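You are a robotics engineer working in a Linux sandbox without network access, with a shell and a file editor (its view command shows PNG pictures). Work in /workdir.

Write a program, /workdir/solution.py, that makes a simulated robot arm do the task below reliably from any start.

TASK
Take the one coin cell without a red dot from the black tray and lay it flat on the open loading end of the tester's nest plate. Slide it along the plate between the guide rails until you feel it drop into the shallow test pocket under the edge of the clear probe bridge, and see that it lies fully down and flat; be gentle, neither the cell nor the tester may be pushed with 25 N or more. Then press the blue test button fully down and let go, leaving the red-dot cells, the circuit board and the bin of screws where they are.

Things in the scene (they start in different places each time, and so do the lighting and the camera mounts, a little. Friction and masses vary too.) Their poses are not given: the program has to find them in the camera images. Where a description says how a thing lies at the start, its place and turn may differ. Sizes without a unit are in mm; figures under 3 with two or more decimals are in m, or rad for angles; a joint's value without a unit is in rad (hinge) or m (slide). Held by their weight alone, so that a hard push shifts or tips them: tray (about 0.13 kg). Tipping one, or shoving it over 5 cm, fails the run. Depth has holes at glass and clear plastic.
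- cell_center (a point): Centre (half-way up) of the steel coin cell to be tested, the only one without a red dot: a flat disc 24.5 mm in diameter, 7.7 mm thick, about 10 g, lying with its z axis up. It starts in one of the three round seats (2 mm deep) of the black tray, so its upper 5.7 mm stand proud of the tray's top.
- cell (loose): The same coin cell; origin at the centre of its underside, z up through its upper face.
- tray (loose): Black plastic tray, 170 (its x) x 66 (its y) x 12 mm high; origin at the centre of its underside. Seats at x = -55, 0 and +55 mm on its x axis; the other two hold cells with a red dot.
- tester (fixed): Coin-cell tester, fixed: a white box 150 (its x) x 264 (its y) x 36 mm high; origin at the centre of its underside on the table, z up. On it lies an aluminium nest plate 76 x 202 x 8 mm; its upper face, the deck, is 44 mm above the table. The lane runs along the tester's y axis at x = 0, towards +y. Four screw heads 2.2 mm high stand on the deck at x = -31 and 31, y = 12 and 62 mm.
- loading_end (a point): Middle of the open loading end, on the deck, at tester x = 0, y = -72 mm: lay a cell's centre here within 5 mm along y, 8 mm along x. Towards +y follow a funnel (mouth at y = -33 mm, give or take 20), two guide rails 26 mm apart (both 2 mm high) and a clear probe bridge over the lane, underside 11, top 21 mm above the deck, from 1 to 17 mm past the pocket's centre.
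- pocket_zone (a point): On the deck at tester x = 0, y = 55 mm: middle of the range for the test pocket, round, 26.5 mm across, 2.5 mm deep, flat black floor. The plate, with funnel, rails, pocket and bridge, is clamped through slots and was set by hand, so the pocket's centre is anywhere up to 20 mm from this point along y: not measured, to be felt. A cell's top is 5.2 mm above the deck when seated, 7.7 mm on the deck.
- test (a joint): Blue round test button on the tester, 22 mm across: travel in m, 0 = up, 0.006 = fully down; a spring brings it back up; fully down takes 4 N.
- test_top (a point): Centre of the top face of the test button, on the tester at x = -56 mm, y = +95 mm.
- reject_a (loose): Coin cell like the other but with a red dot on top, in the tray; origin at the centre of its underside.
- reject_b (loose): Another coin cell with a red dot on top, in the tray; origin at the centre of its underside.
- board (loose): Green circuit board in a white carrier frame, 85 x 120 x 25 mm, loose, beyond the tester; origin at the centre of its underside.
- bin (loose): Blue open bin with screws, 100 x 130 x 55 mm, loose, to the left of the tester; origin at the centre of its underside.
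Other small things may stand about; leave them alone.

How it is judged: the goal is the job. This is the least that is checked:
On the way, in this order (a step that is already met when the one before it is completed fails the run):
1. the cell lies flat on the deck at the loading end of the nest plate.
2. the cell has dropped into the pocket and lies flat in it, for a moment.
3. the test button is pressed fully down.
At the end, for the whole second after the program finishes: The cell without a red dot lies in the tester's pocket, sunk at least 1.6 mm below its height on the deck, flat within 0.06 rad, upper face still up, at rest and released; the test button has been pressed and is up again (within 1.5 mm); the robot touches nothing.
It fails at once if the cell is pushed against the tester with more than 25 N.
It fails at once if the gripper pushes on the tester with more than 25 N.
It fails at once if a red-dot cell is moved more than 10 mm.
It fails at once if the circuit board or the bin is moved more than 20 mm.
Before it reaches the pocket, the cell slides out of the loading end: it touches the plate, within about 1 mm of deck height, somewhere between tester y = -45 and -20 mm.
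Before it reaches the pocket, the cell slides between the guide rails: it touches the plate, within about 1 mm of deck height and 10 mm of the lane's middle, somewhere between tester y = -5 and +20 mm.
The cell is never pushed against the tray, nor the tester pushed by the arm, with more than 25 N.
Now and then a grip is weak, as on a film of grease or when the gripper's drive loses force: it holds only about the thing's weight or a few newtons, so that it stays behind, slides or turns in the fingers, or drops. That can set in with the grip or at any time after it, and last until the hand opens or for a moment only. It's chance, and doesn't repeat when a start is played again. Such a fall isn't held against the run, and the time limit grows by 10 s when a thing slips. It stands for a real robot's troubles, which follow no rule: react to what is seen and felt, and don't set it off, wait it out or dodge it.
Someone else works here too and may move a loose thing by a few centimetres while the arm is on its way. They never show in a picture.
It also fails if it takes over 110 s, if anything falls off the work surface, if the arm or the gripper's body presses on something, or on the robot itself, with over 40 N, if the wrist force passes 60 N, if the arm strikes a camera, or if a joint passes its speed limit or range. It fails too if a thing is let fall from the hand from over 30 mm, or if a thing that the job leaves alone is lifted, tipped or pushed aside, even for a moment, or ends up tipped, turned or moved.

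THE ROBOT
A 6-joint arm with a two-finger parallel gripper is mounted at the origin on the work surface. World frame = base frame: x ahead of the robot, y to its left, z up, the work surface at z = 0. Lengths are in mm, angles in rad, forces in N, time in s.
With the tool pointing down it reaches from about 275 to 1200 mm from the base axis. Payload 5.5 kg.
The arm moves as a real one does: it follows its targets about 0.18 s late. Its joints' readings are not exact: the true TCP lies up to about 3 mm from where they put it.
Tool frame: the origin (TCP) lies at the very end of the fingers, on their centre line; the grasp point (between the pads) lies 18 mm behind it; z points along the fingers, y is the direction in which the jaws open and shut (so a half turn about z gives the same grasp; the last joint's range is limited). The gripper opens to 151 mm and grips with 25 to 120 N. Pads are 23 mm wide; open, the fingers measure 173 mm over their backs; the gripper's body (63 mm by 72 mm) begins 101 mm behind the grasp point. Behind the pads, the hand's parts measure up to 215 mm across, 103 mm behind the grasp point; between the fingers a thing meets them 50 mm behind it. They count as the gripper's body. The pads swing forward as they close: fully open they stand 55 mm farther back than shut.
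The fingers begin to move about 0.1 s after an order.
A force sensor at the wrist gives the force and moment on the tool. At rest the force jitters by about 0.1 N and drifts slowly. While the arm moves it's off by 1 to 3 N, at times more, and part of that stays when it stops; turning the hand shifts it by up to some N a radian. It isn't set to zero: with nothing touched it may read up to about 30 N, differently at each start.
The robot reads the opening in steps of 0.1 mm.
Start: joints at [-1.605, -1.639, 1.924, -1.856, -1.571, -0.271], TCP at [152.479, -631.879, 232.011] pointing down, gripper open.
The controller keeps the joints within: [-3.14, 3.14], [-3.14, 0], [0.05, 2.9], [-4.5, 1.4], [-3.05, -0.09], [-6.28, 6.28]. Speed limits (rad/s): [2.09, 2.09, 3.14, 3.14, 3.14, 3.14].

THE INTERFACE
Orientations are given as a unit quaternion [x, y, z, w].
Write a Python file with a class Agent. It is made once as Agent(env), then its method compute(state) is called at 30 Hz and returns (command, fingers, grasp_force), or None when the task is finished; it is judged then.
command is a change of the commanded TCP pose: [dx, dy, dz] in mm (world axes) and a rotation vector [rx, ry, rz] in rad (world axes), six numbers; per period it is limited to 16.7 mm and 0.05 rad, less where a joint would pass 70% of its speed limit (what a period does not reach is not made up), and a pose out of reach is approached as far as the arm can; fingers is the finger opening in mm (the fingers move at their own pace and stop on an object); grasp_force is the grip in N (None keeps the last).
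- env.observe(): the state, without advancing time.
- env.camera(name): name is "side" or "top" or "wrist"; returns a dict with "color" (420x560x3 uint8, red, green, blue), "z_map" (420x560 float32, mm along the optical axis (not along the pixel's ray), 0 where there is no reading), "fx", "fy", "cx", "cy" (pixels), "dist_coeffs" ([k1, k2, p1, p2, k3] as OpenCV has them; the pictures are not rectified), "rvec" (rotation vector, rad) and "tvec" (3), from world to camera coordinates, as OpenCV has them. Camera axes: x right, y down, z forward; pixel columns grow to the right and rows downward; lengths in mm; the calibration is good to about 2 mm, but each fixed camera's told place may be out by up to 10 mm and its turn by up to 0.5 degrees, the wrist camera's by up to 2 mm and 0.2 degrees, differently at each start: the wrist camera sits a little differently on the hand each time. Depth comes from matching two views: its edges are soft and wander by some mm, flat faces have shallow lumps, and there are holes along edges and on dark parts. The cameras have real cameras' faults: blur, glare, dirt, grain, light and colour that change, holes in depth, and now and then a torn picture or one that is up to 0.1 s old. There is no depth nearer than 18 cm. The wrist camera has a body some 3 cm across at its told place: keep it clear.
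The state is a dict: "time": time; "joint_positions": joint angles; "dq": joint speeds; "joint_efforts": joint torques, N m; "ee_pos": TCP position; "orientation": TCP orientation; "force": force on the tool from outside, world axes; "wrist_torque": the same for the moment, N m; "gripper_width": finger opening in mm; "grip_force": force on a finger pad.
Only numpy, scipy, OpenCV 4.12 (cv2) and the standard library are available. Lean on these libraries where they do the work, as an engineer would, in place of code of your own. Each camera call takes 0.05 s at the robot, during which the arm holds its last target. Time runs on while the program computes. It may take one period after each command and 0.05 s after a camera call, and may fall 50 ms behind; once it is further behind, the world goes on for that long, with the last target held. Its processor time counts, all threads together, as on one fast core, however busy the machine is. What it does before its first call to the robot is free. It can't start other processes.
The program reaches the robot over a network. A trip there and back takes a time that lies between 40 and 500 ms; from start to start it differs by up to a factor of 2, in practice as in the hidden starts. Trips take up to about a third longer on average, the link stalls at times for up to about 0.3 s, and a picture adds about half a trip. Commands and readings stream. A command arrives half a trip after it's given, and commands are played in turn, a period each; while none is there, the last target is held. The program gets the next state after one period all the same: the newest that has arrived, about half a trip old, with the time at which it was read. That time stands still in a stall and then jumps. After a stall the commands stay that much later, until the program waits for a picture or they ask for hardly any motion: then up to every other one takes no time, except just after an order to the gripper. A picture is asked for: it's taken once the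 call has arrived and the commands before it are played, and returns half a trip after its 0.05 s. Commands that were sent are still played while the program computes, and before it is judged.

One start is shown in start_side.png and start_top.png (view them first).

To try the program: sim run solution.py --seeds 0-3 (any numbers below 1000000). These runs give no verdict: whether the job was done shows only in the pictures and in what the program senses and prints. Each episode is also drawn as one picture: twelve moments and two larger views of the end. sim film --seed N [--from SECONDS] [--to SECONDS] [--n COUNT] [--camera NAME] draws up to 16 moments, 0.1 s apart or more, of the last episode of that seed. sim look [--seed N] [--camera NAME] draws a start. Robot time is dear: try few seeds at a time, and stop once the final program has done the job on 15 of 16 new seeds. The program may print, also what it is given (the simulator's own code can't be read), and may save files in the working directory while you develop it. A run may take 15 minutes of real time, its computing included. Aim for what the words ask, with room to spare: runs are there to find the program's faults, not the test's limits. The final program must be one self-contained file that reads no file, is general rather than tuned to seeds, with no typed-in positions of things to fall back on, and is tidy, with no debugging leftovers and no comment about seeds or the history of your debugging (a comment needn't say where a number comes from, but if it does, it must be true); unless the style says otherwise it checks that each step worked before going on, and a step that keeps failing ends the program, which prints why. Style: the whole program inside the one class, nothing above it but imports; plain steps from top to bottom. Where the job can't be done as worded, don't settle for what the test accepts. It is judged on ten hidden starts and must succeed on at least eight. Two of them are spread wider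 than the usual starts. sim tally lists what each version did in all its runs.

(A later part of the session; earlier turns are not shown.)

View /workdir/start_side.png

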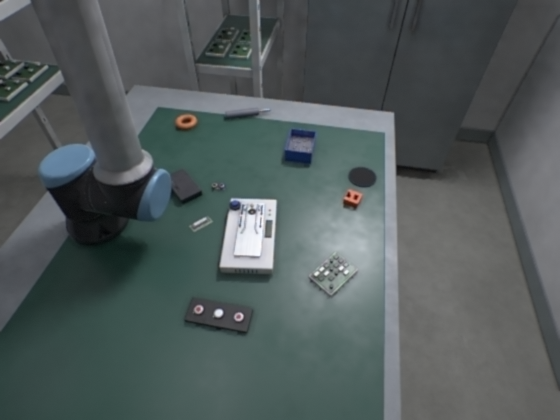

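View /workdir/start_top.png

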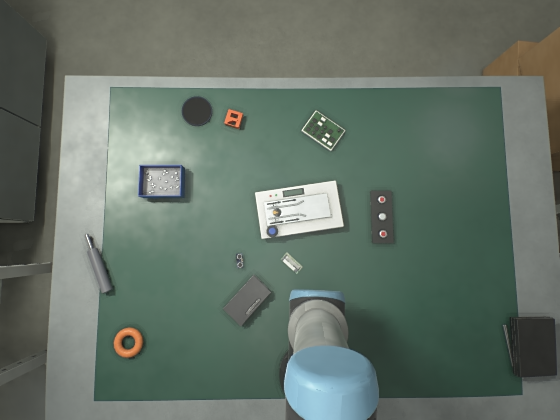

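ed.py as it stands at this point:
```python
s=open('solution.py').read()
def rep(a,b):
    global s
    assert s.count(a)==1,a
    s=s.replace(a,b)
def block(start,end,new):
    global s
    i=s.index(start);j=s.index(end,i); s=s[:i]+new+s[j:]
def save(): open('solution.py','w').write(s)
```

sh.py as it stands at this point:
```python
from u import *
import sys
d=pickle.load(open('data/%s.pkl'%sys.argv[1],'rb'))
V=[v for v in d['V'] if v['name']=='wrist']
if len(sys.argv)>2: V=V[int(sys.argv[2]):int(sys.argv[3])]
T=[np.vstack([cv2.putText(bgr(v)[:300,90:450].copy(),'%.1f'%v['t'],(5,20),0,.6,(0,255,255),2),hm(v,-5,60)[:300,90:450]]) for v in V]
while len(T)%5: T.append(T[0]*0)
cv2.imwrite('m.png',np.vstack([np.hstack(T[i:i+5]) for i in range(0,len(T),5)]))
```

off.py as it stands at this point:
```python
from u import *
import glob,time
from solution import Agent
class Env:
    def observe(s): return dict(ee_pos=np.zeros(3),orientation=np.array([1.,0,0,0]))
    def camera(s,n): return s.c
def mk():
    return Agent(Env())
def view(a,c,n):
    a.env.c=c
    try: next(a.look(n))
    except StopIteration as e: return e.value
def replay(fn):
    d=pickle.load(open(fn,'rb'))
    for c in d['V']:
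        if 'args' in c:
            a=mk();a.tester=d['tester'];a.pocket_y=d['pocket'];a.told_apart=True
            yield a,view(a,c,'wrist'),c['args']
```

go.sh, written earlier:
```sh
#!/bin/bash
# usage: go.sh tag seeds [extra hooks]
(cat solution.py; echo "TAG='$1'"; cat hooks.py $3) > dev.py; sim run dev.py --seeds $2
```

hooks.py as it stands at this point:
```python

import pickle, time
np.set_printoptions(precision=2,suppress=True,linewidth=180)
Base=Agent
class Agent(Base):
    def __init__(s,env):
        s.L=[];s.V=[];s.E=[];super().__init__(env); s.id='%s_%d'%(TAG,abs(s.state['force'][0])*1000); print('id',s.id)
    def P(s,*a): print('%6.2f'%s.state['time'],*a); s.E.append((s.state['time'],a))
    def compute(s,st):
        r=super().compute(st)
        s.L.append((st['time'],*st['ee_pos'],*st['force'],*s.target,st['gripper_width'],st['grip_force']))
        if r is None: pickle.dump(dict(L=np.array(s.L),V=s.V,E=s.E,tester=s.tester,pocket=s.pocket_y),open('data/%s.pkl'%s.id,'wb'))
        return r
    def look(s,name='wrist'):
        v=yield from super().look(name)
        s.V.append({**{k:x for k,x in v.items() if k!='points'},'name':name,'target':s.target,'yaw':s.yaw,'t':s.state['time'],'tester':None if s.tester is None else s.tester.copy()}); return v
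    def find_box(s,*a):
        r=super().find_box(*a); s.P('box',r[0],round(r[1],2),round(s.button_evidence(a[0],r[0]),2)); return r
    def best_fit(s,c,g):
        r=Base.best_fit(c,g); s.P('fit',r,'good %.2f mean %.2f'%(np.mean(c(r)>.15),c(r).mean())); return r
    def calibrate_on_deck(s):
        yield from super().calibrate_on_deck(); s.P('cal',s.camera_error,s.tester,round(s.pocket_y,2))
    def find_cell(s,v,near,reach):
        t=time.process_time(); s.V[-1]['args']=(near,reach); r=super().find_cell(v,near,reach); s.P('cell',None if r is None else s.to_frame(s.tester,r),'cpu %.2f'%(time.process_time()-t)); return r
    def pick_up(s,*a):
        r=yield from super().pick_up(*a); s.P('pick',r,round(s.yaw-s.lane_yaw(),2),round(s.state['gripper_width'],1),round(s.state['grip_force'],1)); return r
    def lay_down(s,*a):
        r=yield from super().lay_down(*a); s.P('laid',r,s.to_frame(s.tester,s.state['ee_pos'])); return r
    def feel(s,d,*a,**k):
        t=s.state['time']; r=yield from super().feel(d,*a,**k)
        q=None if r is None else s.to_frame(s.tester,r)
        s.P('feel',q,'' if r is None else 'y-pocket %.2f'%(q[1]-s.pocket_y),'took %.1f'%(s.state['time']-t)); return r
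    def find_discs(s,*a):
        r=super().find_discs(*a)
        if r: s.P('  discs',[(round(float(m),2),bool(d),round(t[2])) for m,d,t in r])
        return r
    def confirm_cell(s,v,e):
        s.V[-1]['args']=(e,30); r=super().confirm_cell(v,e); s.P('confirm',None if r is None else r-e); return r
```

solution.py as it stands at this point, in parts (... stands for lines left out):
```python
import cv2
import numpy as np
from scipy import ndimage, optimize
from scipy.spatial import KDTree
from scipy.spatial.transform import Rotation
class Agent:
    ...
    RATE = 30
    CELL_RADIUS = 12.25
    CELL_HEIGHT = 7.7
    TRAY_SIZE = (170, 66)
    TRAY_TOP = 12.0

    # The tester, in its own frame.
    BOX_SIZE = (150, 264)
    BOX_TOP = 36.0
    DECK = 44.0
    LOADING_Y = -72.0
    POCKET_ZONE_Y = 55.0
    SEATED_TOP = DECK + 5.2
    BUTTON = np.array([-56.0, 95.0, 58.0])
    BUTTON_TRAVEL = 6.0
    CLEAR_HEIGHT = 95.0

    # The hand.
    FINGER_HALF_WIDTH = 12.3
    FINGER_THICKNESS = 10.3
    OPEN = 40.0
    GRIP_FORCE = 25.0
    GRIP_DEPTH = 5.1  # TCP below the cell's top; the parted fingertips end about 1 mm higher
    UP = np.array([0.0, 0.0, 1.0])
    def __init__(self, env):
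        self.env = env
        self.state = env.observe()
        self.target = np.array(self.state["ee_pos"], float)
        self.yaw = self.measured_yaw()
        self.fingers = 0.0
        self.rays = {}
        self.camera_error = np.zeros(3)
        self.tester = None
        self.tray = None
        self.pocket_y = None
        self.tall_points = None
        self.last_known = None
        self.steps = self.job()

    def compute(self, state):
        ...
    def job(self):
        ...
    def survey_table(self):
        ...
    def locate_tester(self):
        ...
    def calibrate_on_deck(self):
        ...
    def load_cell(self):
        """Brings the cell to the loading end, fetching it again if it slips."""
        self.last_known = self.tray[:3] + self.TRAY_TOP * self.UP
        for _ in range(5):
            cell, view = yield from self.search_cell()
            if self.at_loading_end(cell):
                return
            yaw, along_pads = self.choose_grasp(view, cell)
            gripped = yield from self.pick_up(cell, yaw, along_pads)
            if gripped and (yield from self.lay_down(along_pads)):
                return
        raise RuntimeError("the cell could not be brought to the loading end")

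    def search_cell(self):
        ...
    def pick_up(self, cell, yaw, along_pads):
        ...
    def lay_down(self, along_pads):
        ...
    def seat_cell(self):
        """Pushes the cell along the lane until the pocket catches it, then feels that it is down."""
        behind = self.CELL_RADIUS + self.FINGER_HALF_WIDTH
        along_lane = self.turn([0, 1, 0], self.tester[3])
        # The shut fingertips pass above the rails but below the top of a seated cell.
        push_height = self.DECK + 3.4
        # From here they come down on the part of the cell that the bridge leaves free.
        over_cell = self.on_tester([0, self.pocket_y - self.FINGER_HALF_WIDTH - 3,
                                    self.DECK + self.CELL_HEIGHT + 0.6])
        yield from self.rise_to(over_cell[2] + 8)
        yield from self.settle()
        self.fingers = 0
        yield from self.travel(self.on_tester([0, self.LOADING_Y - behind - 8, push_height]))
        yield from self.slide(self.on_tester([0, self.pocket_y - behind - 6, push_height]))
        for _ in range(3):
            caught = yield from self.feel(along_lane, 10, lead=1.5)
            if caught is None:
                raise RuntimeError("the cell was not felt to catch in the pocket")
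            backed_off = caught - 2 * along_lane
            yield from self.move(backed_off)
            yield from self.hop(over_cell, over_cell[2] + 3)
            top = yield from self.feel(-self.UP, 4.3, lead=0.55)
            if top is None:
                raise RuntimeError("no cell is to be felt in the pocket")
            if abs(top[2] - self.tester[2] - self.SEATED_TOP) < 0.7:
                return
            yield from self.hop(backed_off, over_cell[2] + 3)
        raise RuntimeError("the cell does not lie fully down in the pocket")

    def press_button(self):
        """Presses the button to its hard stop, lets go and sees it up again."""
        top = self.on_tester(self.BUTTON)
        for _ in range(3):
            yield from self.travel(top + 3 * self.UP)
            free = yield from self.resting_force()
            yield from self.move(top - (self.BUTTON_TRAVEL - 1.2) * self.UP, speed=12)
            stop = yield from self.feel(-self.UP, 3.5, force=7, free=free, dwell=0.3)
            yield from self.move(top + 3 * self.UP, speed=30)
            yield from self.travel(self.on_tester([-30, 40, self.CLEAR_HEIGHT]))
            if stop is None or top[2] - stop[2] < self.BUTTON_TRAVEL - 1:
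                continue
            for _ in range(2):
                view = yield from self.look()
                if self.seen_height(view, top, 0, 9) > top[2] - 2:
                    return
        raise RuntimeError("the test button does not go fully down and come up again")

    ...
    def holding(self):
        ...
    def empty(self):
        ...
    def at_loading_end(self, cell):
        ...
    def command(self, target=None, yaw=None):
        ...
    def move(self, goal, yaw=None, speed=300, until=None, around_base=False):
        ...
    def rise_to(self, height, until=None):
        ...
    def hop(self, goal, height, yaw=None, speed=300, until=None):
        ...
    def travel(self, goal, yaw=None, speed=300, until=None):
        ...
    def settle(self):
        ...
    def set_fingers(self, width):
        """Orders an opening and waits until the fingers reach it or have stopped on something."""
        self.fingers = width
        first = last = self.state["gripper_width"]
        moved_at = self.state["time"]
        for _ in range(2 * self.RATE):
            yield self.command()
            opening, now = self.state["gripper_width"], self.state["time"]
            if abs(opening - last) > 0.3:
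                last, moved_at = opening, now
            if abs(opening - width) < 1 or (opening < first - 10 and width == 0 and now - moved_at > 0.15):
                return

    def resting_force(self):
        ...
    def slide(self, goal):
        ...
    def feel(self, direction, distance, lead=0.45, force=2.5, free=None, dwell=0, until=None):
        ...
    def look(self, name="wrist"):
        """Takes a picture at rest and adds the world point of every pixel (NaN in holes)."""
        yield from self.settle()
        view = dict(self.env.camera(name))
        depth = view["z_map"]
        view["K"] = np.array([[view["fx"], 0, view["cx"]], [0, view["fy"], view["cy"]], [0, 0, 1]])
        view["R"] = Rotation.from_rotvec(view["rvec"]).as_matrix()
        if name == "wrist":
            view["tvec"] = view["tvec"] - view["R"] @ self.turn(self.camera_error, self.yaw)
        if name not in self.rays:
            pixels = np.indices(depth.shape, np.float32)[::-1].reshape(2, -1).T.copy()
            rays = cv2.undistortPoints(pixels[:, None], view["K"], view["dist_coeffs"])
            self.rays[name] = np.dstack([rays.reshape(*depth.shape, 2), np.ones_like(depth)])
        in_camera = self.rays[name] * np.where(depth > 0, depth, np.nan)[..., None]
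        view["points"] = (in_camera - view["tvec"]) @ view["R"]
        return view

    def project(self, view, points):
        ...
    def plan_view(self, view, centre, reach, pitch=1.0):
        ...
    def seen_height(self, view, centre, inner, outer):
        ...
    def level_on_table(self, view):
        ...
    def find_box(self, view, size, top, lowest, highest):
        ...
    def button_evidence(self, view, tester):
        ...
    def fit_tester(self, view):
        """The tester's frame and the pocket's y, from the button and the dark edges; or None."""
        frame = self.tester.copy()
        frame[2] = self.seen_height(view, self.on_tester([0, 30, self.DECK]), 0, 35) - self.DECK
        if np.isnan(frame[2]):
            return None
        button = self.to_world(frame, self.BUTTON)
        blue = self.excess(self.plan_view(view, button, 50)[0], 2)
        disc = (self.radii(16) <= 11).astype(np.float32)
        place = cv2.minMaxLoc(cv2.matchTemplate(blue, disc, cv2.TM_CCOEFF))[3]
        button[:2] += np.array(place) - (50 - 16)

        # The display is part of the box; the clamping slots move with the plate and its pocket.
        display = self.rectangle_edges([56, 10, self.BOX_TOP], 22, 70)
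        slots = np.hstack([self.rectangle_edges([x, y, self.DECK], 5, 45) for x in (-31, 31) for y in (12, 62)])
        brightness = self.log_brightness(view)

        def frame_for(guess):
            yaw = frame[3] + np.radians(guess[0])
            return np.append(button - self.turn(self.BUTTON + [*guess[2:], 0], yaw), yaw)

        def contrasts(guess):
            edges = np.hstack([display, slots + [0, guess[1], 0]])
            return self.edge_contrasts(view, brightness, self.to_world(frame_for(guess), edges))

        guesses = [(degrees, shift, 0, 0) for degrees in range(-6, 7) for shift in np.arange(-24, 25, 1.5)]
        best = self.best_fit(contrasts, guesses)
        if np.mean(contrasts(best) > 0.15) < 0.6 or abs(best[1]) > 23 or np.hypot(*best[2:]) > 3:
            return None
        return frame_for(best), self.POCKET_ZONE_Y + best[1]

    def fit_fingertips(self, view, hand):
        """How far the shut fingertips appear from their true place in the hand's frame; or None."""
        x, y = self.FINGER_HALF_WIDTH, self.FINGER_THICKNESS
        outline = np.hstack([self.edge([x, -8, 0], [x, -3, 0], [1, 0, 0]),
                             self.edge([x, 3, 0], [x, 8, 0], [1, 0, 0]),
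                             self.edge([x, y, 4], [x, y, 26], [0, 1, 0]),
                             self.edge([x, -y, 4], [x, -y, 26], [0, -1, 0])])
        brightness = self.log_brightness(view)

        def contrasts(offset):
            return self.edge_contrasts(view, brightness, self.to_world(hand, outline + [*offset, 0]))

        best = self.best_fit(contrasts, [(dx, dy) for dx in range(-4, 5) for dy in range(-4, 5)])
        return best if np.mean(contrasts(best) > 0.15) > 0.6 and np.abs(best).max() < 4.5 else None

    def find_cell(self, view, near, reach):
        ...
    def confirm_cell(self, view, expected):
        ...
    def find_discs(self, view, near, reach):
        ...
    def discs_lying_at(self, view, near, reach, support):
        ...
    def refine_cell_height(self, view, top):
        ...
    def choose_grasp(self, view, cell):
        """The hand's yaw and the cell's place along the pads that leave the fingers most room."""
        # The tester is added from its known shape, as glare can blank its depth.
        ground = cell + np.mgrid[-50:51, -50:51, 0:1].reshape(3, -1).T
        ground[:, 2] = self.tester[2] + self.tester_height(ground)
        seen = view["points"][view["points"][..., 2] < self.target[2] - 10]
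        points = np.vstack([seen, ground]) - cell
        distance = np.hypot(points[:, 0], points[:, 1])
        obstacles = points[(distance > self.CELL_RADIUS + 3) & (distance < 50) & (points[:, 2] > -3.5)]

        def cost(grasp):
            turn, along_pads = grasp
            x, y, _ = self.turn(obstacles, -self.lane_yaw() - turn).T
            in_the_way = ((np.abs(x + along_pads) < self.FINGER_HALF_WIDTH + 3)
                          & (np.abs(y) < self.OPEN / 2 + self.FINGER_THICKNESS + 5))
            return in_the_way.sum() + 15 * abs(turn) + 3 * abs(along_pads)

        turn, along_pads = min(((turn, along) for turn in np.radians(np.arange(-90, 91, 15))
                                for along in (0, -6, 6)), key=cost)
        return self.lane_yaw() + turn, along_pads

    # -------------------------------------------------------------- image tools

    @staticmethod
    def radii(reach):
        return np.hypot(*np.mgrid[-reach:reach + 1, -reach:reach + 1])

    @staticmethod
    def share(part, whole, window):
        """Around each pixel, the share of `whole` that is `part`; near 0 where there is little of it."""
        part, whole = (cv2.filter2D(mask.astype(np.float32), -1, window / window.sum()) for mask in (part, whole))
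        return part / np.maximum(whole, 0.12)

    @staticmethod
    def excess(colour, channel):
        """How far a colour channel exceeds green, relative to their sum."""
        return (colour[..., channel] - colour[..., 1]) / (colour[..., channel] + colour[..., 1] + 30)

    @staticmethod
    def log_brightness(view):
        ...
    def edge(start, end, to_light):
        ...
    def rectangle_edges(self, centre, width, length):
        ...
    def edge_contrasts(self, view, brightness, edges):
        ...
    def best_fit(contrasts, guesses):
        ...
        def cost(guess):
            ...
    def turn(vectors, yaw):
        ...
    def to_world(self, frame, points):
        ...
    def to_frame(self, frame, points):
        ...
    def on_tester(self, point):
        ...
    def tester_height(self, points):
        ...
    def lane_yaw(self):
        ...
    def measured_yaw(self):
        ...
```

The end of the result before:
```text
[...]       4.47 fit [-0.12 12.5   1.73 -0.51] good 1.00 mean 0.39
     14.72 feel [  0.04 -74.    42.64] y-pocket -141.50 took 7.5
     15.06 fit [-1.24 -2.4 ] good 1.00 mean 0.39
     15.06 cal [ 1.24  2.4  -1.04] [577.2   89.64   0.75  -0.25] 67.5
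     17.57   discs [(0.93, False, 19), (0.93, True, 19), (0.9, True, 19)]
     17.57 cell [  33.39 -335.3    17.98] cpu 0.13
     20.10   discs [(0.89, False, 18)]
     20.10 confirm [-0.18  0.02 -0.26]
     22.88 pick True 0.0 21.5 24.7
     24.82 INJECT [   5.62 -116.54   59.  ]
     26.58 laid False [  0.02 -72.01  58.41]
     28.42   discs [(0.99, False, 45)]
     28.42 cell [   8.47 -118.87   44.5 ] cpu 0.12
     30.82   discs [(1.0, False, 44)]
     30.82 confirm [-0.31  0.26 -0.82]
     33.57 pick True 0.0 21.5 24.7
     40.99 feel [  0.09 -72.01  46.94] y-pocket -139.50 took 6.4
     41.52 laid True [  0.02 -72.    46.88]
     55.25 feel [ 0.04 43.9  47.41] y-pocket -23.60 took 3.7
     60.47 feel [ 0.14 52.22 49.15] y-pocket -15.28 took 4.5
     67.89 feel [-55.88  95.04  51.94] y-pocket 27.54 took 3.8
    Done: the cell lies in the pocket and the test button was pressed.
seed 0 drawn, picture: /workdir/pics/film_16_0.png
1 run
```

```bash
cd /workdir; python3 - <<'E'
from ed import *
block("        # From here they come down","    def press_button",'''        cell_top = self.tester[2] + self.DECK + self.CELL_HEIGHT
        yield from self.rise_to(cell_top + 8)
        yield from self.settle()
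        self.fingers = 0
        yield from self.travel(self.on_tester([0, self.LOADING_Y - behind - 8, push_height]))
        yield from self.slide(self.on_tester([0, self.pocket_y - behind - 6, push_height]))
        for _ in range(3):
            caught = yield from self.feel(along_lane, 10, lead=1.5)
            if caught is None:
                raise RuntimeError("the cell was not felt to catch in the pocket")
            backed_off = caught - 2 * along_lane
            yield from self.move(backed_off)
            # The fingertips come down on the rear third of the cell, short of the bridge.
            yield from self.hop([*(caught + 8 * along_lane)[:2], cell_top + 0.6], cell_top + 3.5)
            top = yield from self.feel(-self.UP, 4.3, lead=0.55)
            if top is None:
                raise RuntimeError("no cell is to be felt in the pocket")
            height = top[2] - self.tester[2] - self.DECK
            print(f"The cell's top is felt {height:.1f} mm above the deck.")
            if abs(height - self.SEATED_HEIGHT) < 0.6:
                return
            yield from self.hop(backed_off, cell_top + 3.5)
        raise RuntimeError("the cell does not lie fully down in the pocket")

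''')
rep("SEATED_TOP = DECK + 5.2","SEATED_HEIGHT = 5.2")
rep("""                return
        raise RuntimeError("the cell could not""","""                return
            print("The cell slipped in the fingers." if gripped else "The cell had moved or the grip was weak.")
        raise RuntimeError("the cell could not""")
rep("""                continue
            for _ in range(2):""","""                continue
            print(f"The button met its stop after {top[2] - stop[2]:.1f} mm.")
            for _ in range(2):""")
rep("""        return self.lane_yaw() + turn, along_pads""","""        if cost((turn, along_pads)) > 250:
            raise RuntimeError("the cell lies where there is no room for the fingers")
        return self.lane_yaw() + turn, along_pads""")
rep('''            if abs(opening - width) < 1 or (opening < first - 10 and width == 0 and now - moved_at > 0.15):
''','''            blocked = opening < first - 10 and now - moved_at > 0.15
            if blocked or abs(opening - width) < 1:
''')
rep("self.camera_error = np.zeros(3)","self.camera_error = np.zeros(3)  # added to what the wrist camera sees, in the hand's frame")
rep("self.last_known = None","self.last_known = None  # where to start looking for the cell")
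save()
E
sed -n 1,345p solution.py; awk 'length>115' solution.py; sim run solution.py --seeds 100-103
```

```text
import cv2
import numpy as np
from scipy import ndimage, optimize
from scipy.spatial import KDTree
from scipy.spatial.transform import Rotation


class Agent:
    """Loads the coin cell without a red dot into the tester and presses the test button.

    Every step is a generator that yields one command per period. Lengths are in mm.
    A frame is an array [x, y, z, yaw]. The hand always points down; its yaw is the
    direction of the tool's x axis, the side on which the wrist camera sits.
    """

    RATE = 30

    CELL_RADIUS = 12.25
    CELL_HEIGHT = 7.7
    TRAY_SIZE = (170, 66)
    TRAY_TOP = 12.0

    # The tester, in its own frame.
    BOX_SIZE = (150, 264)
    BOX_TOP = 36.0
    DECK = 44.0
    LOADING_Y = -72.0
    POCKET_ZONE_Y = 55.0
    SEATED_HEIGHT = 5.2
    BUTTON = np.array([-56.0, 95.0, 58.0])
    BUTTON_TRAVEL = 6.0
    CLEAR_HEIGHT = 95.0

    # The hand.
    FINGER_HALF_WIDTH = 12.3
    FINGER_THICKNESS = 10.3
    OPEN = 40.0
    GRIP_FORCE = 25.0
    GRIP_DEPTH = 5.1  # TCP below the cell's top; the parted fingertips end about 1 mm higher
    UP = np.array([0.0, 0.0, 1.0])

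    def __init__(self, env):
        self.env = env
        self.state = env.observe()
        self.target = np.array(self.state["ee_pos"], float)
        self.yaw = self.measured_yaw()
        self.fingers = 0.0
        self.rays = {}
        self.camera_error = np.zeros(3)  # added to what the wrist camera sees, in the hand's frame
        self.tester = None
        self.tray = None
        self.pocket_y = None
        self.tall_points = None
        self.last_known = None  # where to start looking for the cell
        self.steps = self.job()

    def compute(self, state):
        self.state = state
        if self.holding() and state["grip_force"] > 1:
            self.last_known = np.array(state["ee_pos"])
        return next(self.steps, None)

    # ------------------------------------------------------------------ the job

    def job(self):
        try:
            yield from self.survey_table()
            yield from self.locate_tester()
            yield from self.calibrate_on_deck()
            yield from self.load_cell()
            yield from self.seat_cell()
            yield from self.press_button()
            print("Done: the cell lies in the pocket and the test button was pressed.")
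        except RuntimeError as reason:
            print(f"Stopped: {reason}.")
            yield from self.rise_to(self.CLEAR_HEIGHT)

    def survey_table(self):
        """Finds the tester and the tray roughly, with a fixed camera."""
        for name in ("top", "top", "side", "top", "side"):
            view = yield from self.look(name)
            self.level_on_table(view)
            tester, tester_match = self.find_box(view, self.BOX_SIZE, self.BOX_TOP, 27, 66)
            tray, tray_match = self.find_box(view, self.TRAY_SIZE, self.TRAY_TOP, 6, 23)
            turned = tester + [0, 0, 0, np.pi]
            lead = self.button_evidence(view, tester) - self.button_evidence(view, turned)
            if min(tester_match, tray_match) > 0.62 and abs(lead) > 0.3:
                self.tester = tester if lead > 0 else turned
                self.tray = tray
                heights = view["points"][..., 2]
                self.tall_points = view["points"][(heights > self.DECK + 6) & (heights < 200)]
                return
        raise RuntimeError("the fixed cameras do not show the tester and the tray")

    def locate_tester(self):
        """Measures the tester's pose and its plate's setting with the wrist camera."""
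        for spot in ([-15, 0, 100], [10, 0, 125], [-40, 10, 115], [-15, -10, 150]):
            yield from self.move(self.on_tester(spot), self.lane_yaw(), speed=450, around_base=True)
            view = yield from self.look()
            fit = self.fit_tester(view)
            if fit is not None:
                self.tester, self.pocket_y = fit
                return
        raise RuntimeError("the wrist camera cannot make out the tester's nest plate")

    def calibrate_on_deck(self):
        """Ties the wrist camera to the fingertips by seeing them and touching the deck."""
        for x in (0, 12, -12):
            yield from self.move(self.on_tester([x, self.LOADING_Y - 2, self.DECK + 18]))
            view = yield from self.look()
            hand = np.append(self.target, self.yaw)
            seen_deck = self.seen_height(view, self.on_tester([0, -35, self.DECK]), 0, 24)
            if np.isnan(seen_deck):
                continue
            yield from self.move([*self.target[:2], seen_deck + 4])
            contact = yield from self.feel(-self.UP, 8)
            if contact is None:
                raise RuntimeError("the deck is not at the height at which it is seen")
            yield from self.rise_to(hand[2])
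            height_error = contact[2] - seen_deck
            tips = self.fit_fingertips(view, hand - [0, 0, height_error, 0])
            if tips is not None:
                self.camera_error = np.append(-tips, height_error)
                self.tester[:2] += self.turn(self.camera_error, self.yaw)[:2]
                self.tester[2] = contact[2] - self.DECK
                return
        raise RuntimeError("the wrist camera cannot make out the fingertips over the deck")

    def load_cell(self):
        """Brings the cell to the loading end, fetching it again if it slips."""
        self.last_known = self.tray[:3] + self.TRAY_TOP * self.UP
        for _ in range(5):
            cell, view = yield from self.search_cell()
            if self.at_loading_end(cell):
                return
            yaw, along_pads = self.choose_grasp(view, cell)
            gripped = yield from self.pick_up(cell, yaw, along_pads)
            if gripped and (yield from self.lay_down(along_pads)):
                return
            print("The cell slipped in the fingers." if gripped else "The cell had moved or the grip was weak.")
        raise RuntimeError("the cell could not be brought to the loading end")

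    def search_cell(self):
        """Looks for the cell where it was last known to be, then all around."""
        loading_end = self.on_tester([0, self.LOADING_Y, self.DECK])
        between = (loading_end + self.tray[:3]) / 2
        for place, offset in ((self.last_known, [0, -60, 85]), (self.last_known, [-30, -110, 150]),
                              (between, [0, -110, 190]), (self.tray[:3], [0, -140, 190]),
                              (loading_end, [20, -100, 150])):
            spot = place + self.turn(offset, self.tester[3])
            yield from self.travel(spot, self.lane_yaw())
            view = yield from self.look()
            cell = self.find_cell(view, place, 170)
            if cell is not None:
                return cell, view
        raise RuntimeError("no single cell without a red dot is to be seen")

    def pick_up(self, cell, yaw, along_pads):
        """Sees from just above that the cell is still there and grips it; True if it is held firmly."""
        offset = self.turn([along_pads, 0, 0], yaw)
        self.fingers = self.OPEN
        yield from self.travel(cell - offset + 12 * self.UP, yaw)
        view = yield from self.look()
        cell = self.confirm_cell(view, cell)
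        if cell is None:
            return False
        yield from self.move(cell - offset + 4 * self.UP)
        yield from self.move(cell - offset - self.GRIP_DEPTH * self.UP, speed=20)
        yield from self.settle()
        yield from self.set_fingers(0)
        if self.holding() and self.state["grip_force"] > self.GRIP_FORCE / 2:
            return True
        yield from self.set_fingers(self.OPEN)
        return False

    def lay_down(self, along_pads):
        """Carries the cell to the deck and lets go; True if it was felt to land flat there."""
        spot = self.on_tester([0, self.LOADING_Y - along_pads, self.DECK])
        # Feeling starts high enough for a cell that has slid to the very end of the pads.
        gap = self.CELL_HEIGHT + 0.2
        yield from self.travel(spot + gap * self.UP, self.lane_yaw(), speed=200, until=self.empty)
        contact = None
        if self.holding():
            contact = yield from self.feel(-self.UP, gap - 1, lead=0.55, until=self.empty)
        if self.empty():
            yield from self.rise_to(self.target[2] + 3)
            yield from self.set_fingers(self.OPEN)
            return False
        yield from self.set_fingers(self.OPEN)
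        expected = spot[2] + self.CELL_HEIGHT - self.GRIP_DEPTH
        return contact is not None and abs(contact[2] - expected) < 1

    def seat_cell(self):
        """Pushes the cell along the lane until the pocket catches it, then feels that it is down."""
        behind = self.CELL_RADIUS + self.FINGER_HALF_WIDTH
        along_lane = self.turn([0, 1, 0], self.tester[3])
        # The shut fingertips pass above the rails but below the top of a seated cell.
        push_height = self.DECK + 3.4
        cell_top = self.tester[2] + self.DECK + self.CELL_HEIGHT
        yield from self.rise_to(cell_top + 8)
        yield from self.settle()
        self.fingers = 0
        yield from self.travel(self.on_tester([0, self.LOADING_Y - behind - 8, push_height]))
        yield from self.slide(self.on_tester([0, self.pocket_y - behind - 6, push_height]))
        for _ in range(3):
            caught = yield from self.feel(along_lane, 10, lead=1.5)
            if caught is None:
                raise RuntimeError("the cell was not felt to catch in the pocket")
            backed_off = caught - 2 * along_lane
            yield from self.move(backed_off)
            # The fingertips come down on the rear third of the cell, short of the bridge.
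            yield from self.hop([*(caught + 8 * along_lane)[:2], cell_top + 0.6], cell_top + 3.5)
            top = yield from self.feel(-self.UP, 4.3, lead=0.55)
            if top is None:
                raise RuntimeError("no cell is to be felt in the pocket")
            height = top[2] - self.tester[2] - self.DECK
            print(f"The cell's top is felt {height:.1f} mm above the deck.")
            if abs(height - self.SEATED_HEIGHT) < 0.6:
                return
            yield from self.hop(backed_off, cell_top + 3.5)
        raise RuntimeError("the cell does not lie fully down in the pocket")

    def press_button(self):
        """Presses the button to its hard stop, lets go and sees it up again."""
        top = self.on_tester(self.BUTTON)
        for _ in range(3):
            yield from self.travel(top + 3 * self.UP)
            free = yield from self.resting_force()
            yield from self.move(top - (self.BUTTON_TRAVEL - 1.2) * self.UP, speed=12)
            stop = yield from self.feel(-self.UP, 3.5, force=7, free=free, dwell=0.3)
            yield from self.move(top + 3 * self.UP, speed=30)
            yield from self.travel(self.on_tester([-30, 40, self.CLEAR_HEIGHT]))
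            if stop is None or top[2] - stop[2] < self.BUTTON_TRAVEL - 1:
                continue
            print(f"The button met its stop after {top[2] - stop[2]:.1f} mm.")
            for _ in range(2):
                view = yield from self.look()
                if self.seen_height(view, top, 0, 9) > top[2] - 2:
                    return
        raise RuntimeError("the test button does not go fully down and come up again")

    # ------------------------------------------------------------------- checks

    def holding(self):
        """Whether the fingers are parted by the cell; under load they read a few mm less than it."""
        return 16 < self.state["gripper_width"] < 27

    def empty(self):
        return not self.holding()

    def at_loading_end(self, cell):
        x, y, z = self.to_frame(self.tester, cell)
        return abs(x) < 4 and abs(y - self.LOADING_Y) < 4 and abs(z - self.DECK - self.CELL_HEIGHT) < 1.5

    # ------------------------------------------------------------------- motion

    def command(self, target=None, yaw=None):
        """One period's command, which takes the commanded pose to the given one."""
        target = self.target if target is None else np.array(target, float)
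        yaw = self.yaw if yaw is None else yaw
        change = np.r_[target - self.target, 0, 0, yaw - self.yaw]
        self.target, self.yaw = target, yaw
        return change, self.fingers, self.GRIP_FORCE

    def move(self, goal, yaw=None, speed=300, until=None, around_base=False):
        """Moves smoothly in a straight line, or in an arc around the base."""
        start = np.append(self.target, self.yaw)
        end = np.append(goal, self.yaw if yaw is None else yaw)
        length, angle = np.linalg.norm((end - start)[:3]), abs(end[3] - start[3])
        duration = max(np.pi / 2 * length / speed, np.sqrt(length / 200), 1.15 * angle, np.sqrt(angle))
        if around_base:
            for pose in (start, end):
                pose[:2] = np.hypot(*pose[:2]), np.arctan2(pose[1], pose[0])
        for phase in np.linspace(0, np.pi, int(duration * self.RATE) + 2)[1:]:
            if until and until():
                return
            pose = start + (end - start) * (1 - np.cos(phase)) / 2
            if around_base:
                pose[:2] = pose[0] * np.cos(pose[1]), pose[0] * np.sin(pose[1])
            yield self.command(pose[:3], pose[3])

    def rise_to(self, height, until=None):
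        yield from self.move([*self.target[:2], max(height, self.target[2])], until=until)

    def hop(self, goal, height, yaw=None, speed=300, until=None):
        """Goes up to at least this height, across, and down to the goal."""
        yield from self.rise_to(height, until)
        yield from self.move([*goal[:2], max(height, goal[2])], yaw, speed, until)
        yield from self.move(goal, speed=100, until=until)

    def travel(self, goal, yaw=None, speed=300, until=None):
        """Hops to the goal, no higher than the tester and other things on the way require."""
        short_of_bridge = self.to_frame(self.tester, [self.target, goal])[:, 1].max() < -20
        height = self.DECK + 15 if short_of_bridge else self.CLEAR_HEIGHT
        way = KDTree(np.linspace(self.target[:2], goal[:2], 20))
        on_the_way = self.tall_points[way.query(self.tall_points[:, :2])[0] < 40, 2]
        if len(on_the_way) > 20:
            height = max(height, np.percentile(on_the_way, 90) + 15)
        yield from self.hop(goal, self.tester[2] + height, yaw, speed, until)

    def settle(self):
        """Waits until the arm is at its target, making up motion that the controller cut."""
        goal, yaw = self.target, self.yaw
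        for _ in range(3):
            for _ in range(2 * self.RATE):
                lag = (yaw - self.measured_yaw() + np.pi) % (2 * np.pi) - np.pi
                if np.linalg.norm(goal - self.state["ee_pos"]) < 0.2 and abs(lag) < 0.005:
                    return
                yield self.command()
            self.target, self.yaw = np.array(self.state["ee_pos"]), yaw - lag
            yield from self.move(goal, yaw, speed=100)
        raise RuntimeError("the arm does not reach its target")

    def set_fingers(self, width):
        """Orders an opening and waits until the fingers reach it or have stopped on something."""
        self.fingers = width
        first = last = self.state["gripper_width"]
        moved_at = self.state["time"]
        for _ in range(2 * self.RATE):
            yield self.command()
            opening, now = self.state["gripper_width"], self.state["time"]
            if abs(opening - last) > 0.3:
                last, moved_at = opening, now
            blocked = opening < first - 10 and now - moved_at > 0.15
            if blocked or abs(opening - width) < 1:
                return

    def resting_force(self):
        yield from self.settle()
        readings = []
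        for _ in range(5):
            yield self.command()
            readings.append(self.state["force"])
        return np.mean(readings, axis=0)

    def slide(self, goal):
        """Pushes the cell along the free part of the lane and gives way if it sticks."""
        for _ in range(3):
            free = yield from self.resting_force()
            direction = (goal - self.target) / np.linalg.norm(goal - self.target)
            yield from self.move(goal, speed=30, until=lambda: (free - self.state["force"]) @ direction > 6)
            if np.allclose(self.target, goal):
                return
            yield from self.move(self.state["ee_pos"] - 2 * direction)
        raise RuntimeError("the cell sticks in the lane")
seed 100: ran (66.7 s, 0.51 s of it while the program computed)
  peaks (forces smoothed over 0.04 s; joint_speed as a share of its limit): {'wrist_N': 11.35, 'joint_speed': 0.37}
  printed:
    The cell's top is felt 5.1 mm above the deck.
    The button met its stop after 6.1 mm.
    Done: the cell lies in the pocket and the test button was pressed.
seed 101: ran (61.6 s, 0.5 s of it while the program computed)
  peaks (forces smoothed over 0.04 s; joint_speed as a share of its limit): {'wrist_N': 9.8, 'joint_speed': 0.36}
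  printed:
    The cell's top is felt 5.2 mm above the deck.
    The button met its stop after 6.1 mm.
    Done: the cell lies in the pocket and the test button was pressed.
seed 102: ran (26.74 s, 0.38 s of it while the program computed)
  peaks (forces smoothed over 0.04 s; joint_speed as a share of its limit): {'wrist_N': 13.66, 'joint_speed': 0.32}
  printed:
    Stopped: the wrist camera cannot make out the fingertips over the deck.
seed 103: ran (60.26 s, 0.5 s of it while the program computed)
  peaks (forces smoothed over 0.04 s; joint_speed as a share of its limit): {'wrist_N': 12.02, 'joint_speed': 0.3}
  printed:
    The cell's top is felt 5.2 mm above the deck.
    The button met its stop after 6.0 mm.
    Done: the cell lies in the pocket and the test button was pressed.
seed 100 drawn, picture: /workdir/pics/film_20_100.png
seed 101 drawn, picture: /workdir/pics/film_20_101.png
seed 102 drawn, picture: /workdir/pics/film_20_102.png
seed 103 drawn, picture: /workdir/pics/film_20_103.png
4 run
```

```bash
cd /workdir; ./go.sh e 102; python3 sh.py $(basename data/e_*.pkl .pkl)
```

View /workdir/m.png

```text
seed 102: ran (26.67 s, 0.4 s of it while the program computed)
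  peaks (forces smoothed over 0.04 s; joint_speed as a share of its limit): {'wrist_N': 13.5, 'joint_speed': 0.32}
  printed:
    id e_4580
      0.00 box [485.   70.    0.   -0.1] 0.92 1.46
      0.00 box [ 445.   -215.      0.      0.45] 0.8 0.0
      4.54 fit [-0.04  7.53  1.18 -0.66] good 0.98 mean 0.31
     11.63 feel [  0.04 -74.01  45.24] y-pocket -136.54 took 4.3
     11.93 fit [ 0.94 -2.68] good 0.50 mean 0.17
     17.91 feel [ 12.03 -74.    45.21] y-pocket -136.54 took 4.1
     18.19 fit [ 0.85 -2.68] good 0.50 mean 0.20
     24.35 feel [-11.96 -74.01  45.25] y-pocket -136.54 took 4.3
     24.65 fit [ 0.79 -2.57] good 0.50 mean 0.20
    Stopped: the wrist camera cannot make out the fingertips over the deck.
seed 102 drawn, picture: /workdir/pics/film_21_102.png
1 run
```

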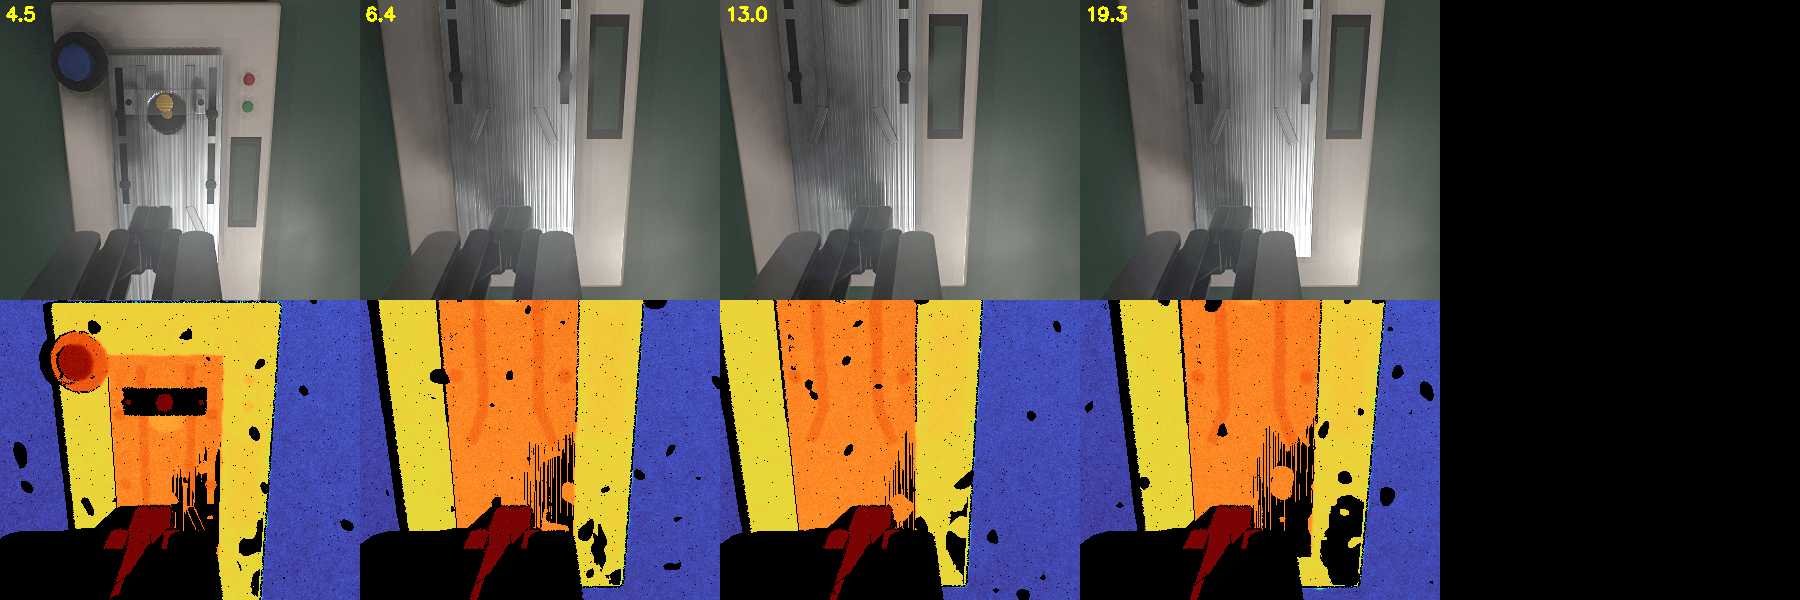

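```bash
cd /workdir; python3 - <<'E'
from ed import *
rep("            yield from self.calibrate_on_deck()\n","            view, height_error = yield from self.touch_deck()\n            yield from self.calibrate_camera(view, height_error)\n")
block("    def calibrate_on_deck","    def load_cell",'''    def touch_deck(self):
        """Feels the deck's height; returns a picture of it and how much higher it is than it looks."""
        for x in (0, 12, -12):
            above = self.on_tester([x, self.LOADING_Y - 2, self.DECK + 18])
            yield from self.move(above)
            view = yield from self.look()
            seen_deck = self.seen_height(view, self.on_tester([0, -35, self.DECK]), 0, 24)
            if np.isfinite(seen_deck):
                break
        else:
            raise RuntimeError("the wrist camera has no depth on the deck")
        yield from self.move([*above[:2], seen_deck + 4])
        contact = yield from self.feel(-self.UP, 8)
        if contact is None:
            raise RuntimeError("the deck is not at the height at which it is seen")
        yield from self.move(above)
        self.tester[2] = contact[2] - self.DECK
        return view, contact[2] - seen_deck

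    def calibrate_camera(self, view, height_error):
        """Ties the wrist camera to the fingertips by seeing them against the white tester."""
        views = [view]
        for spot in ([-50, -70, 80], [60, -70, 80], [0, -60, 110]):
            yield from self.move(self.on_tester(spot))
            views.append((yield from self.look()))
            tips = self.fit_fingertips(views, height_error)
            if tips is not None:
                self.camera_error = np.append(-tips, height_error)
                self.tester[:2] += self.turn(self.camera_error, self.yaw)[:2]
                return
        raise RuntimeError("the wrist camera cannot make out the fingertips")

''')
rep('''        depth = view["z_map"]
''','''        depth = view["z_map"]
        view["hand"] = np.append(self.target, self.yaw)
''')
rep("def fit_fingertips(self, view, hand):","def fit_fingertips(self, views, height_error):")
block('''        brightness = self.log_brightness(view)

        def contrasts(offset)''',"    def find_cell",'''        pictures = [(view, self.log_brightness(view)) for view in views]

        def contrasts(offset):
            edges = outline + [*offset, -height_error]
            return np.mean([self.edge_contrasts(view, brightness, self.to_world(view["hand"], edges))
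                            for view, brightness in pictures], axis=0)

        best = self.best_fit(contrasts, [(dx, dy) for dx in range(-5, 6) for dy in range(-5, 6)])
        return best if self.edges_show(contrasts(best)) and np.abs(best).max() < 5.5 else None

''')
rep("if np.mean(contrasts(best) > 0.15) < 0.6 or abs(best[1]) > 23 or np.hypot(*best[2:]) > 3:","if not self.edges_show(contrasts(best)) or abs(best[1]) > 23 or np.hypot(*best[2:]) > 4:")
rep('''    @staticmethod
    def best_fit''','''    @staticmethod
    def edges_show(contrasts):
        """Whether most of the expected edges are there, however hazy the picture."""
        return np.mean(contrasts > 0.04) > 0.75

    @staticmethod
    def best_fit''')
save()
h=open('hooks.py').read().replace("def calibrate_on_deck(s)","def calibrate_camera(s,*a)").replace("calibrate_on_deck()","calibrate_camera(*a)").replace("c(r)>.15","c(r)>.04")
open('hooks.py','w').write(h)
E
cat > rob.py <<'E'
# offline stress test of the tester fit: perturbed first guess, haze, grain, over-exposure
from off import *
rng=np.random.default_rng(0)
bf=Agent.best_fit;q=[]
def f(c,g):
    r=bf(c,g);q.append(np.mean(c(r)>.04));return r
Agent.best_fit=staticmethod(f)
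def spoil(c,k):
    c=dict(c);im=c['color'].astype(float)
    im=[im,im*.3+120,im*2.5,im*.35+rng.normal(0,7,im.shape),cv2.GaussianBlur(im,(0,0),1.8),im*[1.25,1,.7],im*[.75,1,1.3]][k]
    c['color']=np.clip(im,0,255).astype(np.uint8);return c
for fn in sorted(glob.glob('data/[b-e]_*')):
    d=pickle.load(open(fn,'rb'));c=d['V'][1];out=[];q.clear()
    for k in range(7):
        a=mk();a.tester=c['tester']+np.r_[rng.uniform(-8,8,2),0,rng.uniform(-.04,.04)]
        r=a.fit_tester(view(a,spoil(c,k),'wrist'))
        out.append([np.nan]*3 if r is None else [*a.to_world(r[0],[0,-72,0])[:2],r[1]])
    out=np.array(out);print(fn,np.abs(out-out[0]).max(1),np.array(q))
    cs=[c for c in d['V'] if 'args' in c][:2]
    if cs:
        res=[]
        for k in range(7):
            a=mk();a.tester=d['tester'];a.pocket_y=d['pocket'];v=view(a,spoil(cs[0],k),'wrist');v2=view(a,spoil(cs[1],k),'wrist');a.target=cs[0]['target'];a.yaw=cs[0]['yaw']
            r=a.find_cell(v,*cs[0]['args']); r2=None if r is None else a.confirm_cell(v2,r)
            res.append('F-' if r is None else 'C-' if r2 is None else round(float(np.linalg.norm(r2-cs[1]['args'][0])),1))
        print('     cells',res)
E
python3 rob.py
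```

```text
data/b_183.pkl [0.   0.09 0.14 0.22 0.07 0.05 0.13] [1.   0.96 0.93 1.   1.   1.   1.  ]
     cells [0.8, 0.8, 0.6, 0.6, 0.9, 0.9, 0.8]
data/b_2421.pkl [0.   0.06  nan 0.04 0.06 0.24 0.05] [1.   1.   0.04 1.   1.   1.   1.  ]
     cells [0.6, 0.6, 'F-', 0.6, 0.5, 0.6, 0.6]
data/b_583.pkl [0.   0.18 0.05 0.03 0.05 0.05 0.04] [0.92 0.89 0.91 0.92 0.91 0.92 0.92]
     cells [0.2, 0.2, 'F-', 0.4, 0.3, 0.2, 0.2]
data/c_2130.pkl [0.   0.08 0.1  0.09 0.18 0.05 0.33] [0.94 0.91 0.94 0.94 0.94 0.94 0.94]
     cells [1.4, 1.4, 1.2, 1.4, 1.5, 1.4, 1.4]
data/c_5445.pkl [0.   0.02 0.1  0.03 0.05 0.05 0.03] [1. 1. 1. 1. 1. 1. 1.]
     cells [0.7, 0.8, 'F-', 0.8, 0.8, 0.6, 0.7]
data/d_152.pkl [ 0.    0.03 11.68  0.03  0.05  0.03  0.02] [1.   0.99 0.85 1.   1.   1.   1.  ]
     cells [0.8, 0.8, 1.1, 0.8, 0.8, 1.0, 0.8]
data/d_2188.pkl [0.   0.05 0.35 0.15 0.18 0.02 0.02] [1.   0.96 0.79 1.   1.   1.   1.  ]
     cells [0.7, 0.7, 'F-', 0.8, 0.8, 0.8, 0.7]
data/d_2421.pkl [0.   0.19  nan 0.02 0.13 0.05 0.01] [1.   1.   0.01 1.   1.   1.   1.  ]
     cells [0.3, 0.3, 'F-', 0.3, 0.6, 0.2, 0.3]
data/e_4580.pkl [0.   0.06  nan 0.09 0.02 0.01 0.  ] [1.   0.81 0.7  0.99 1.   1.   1.  ]
```

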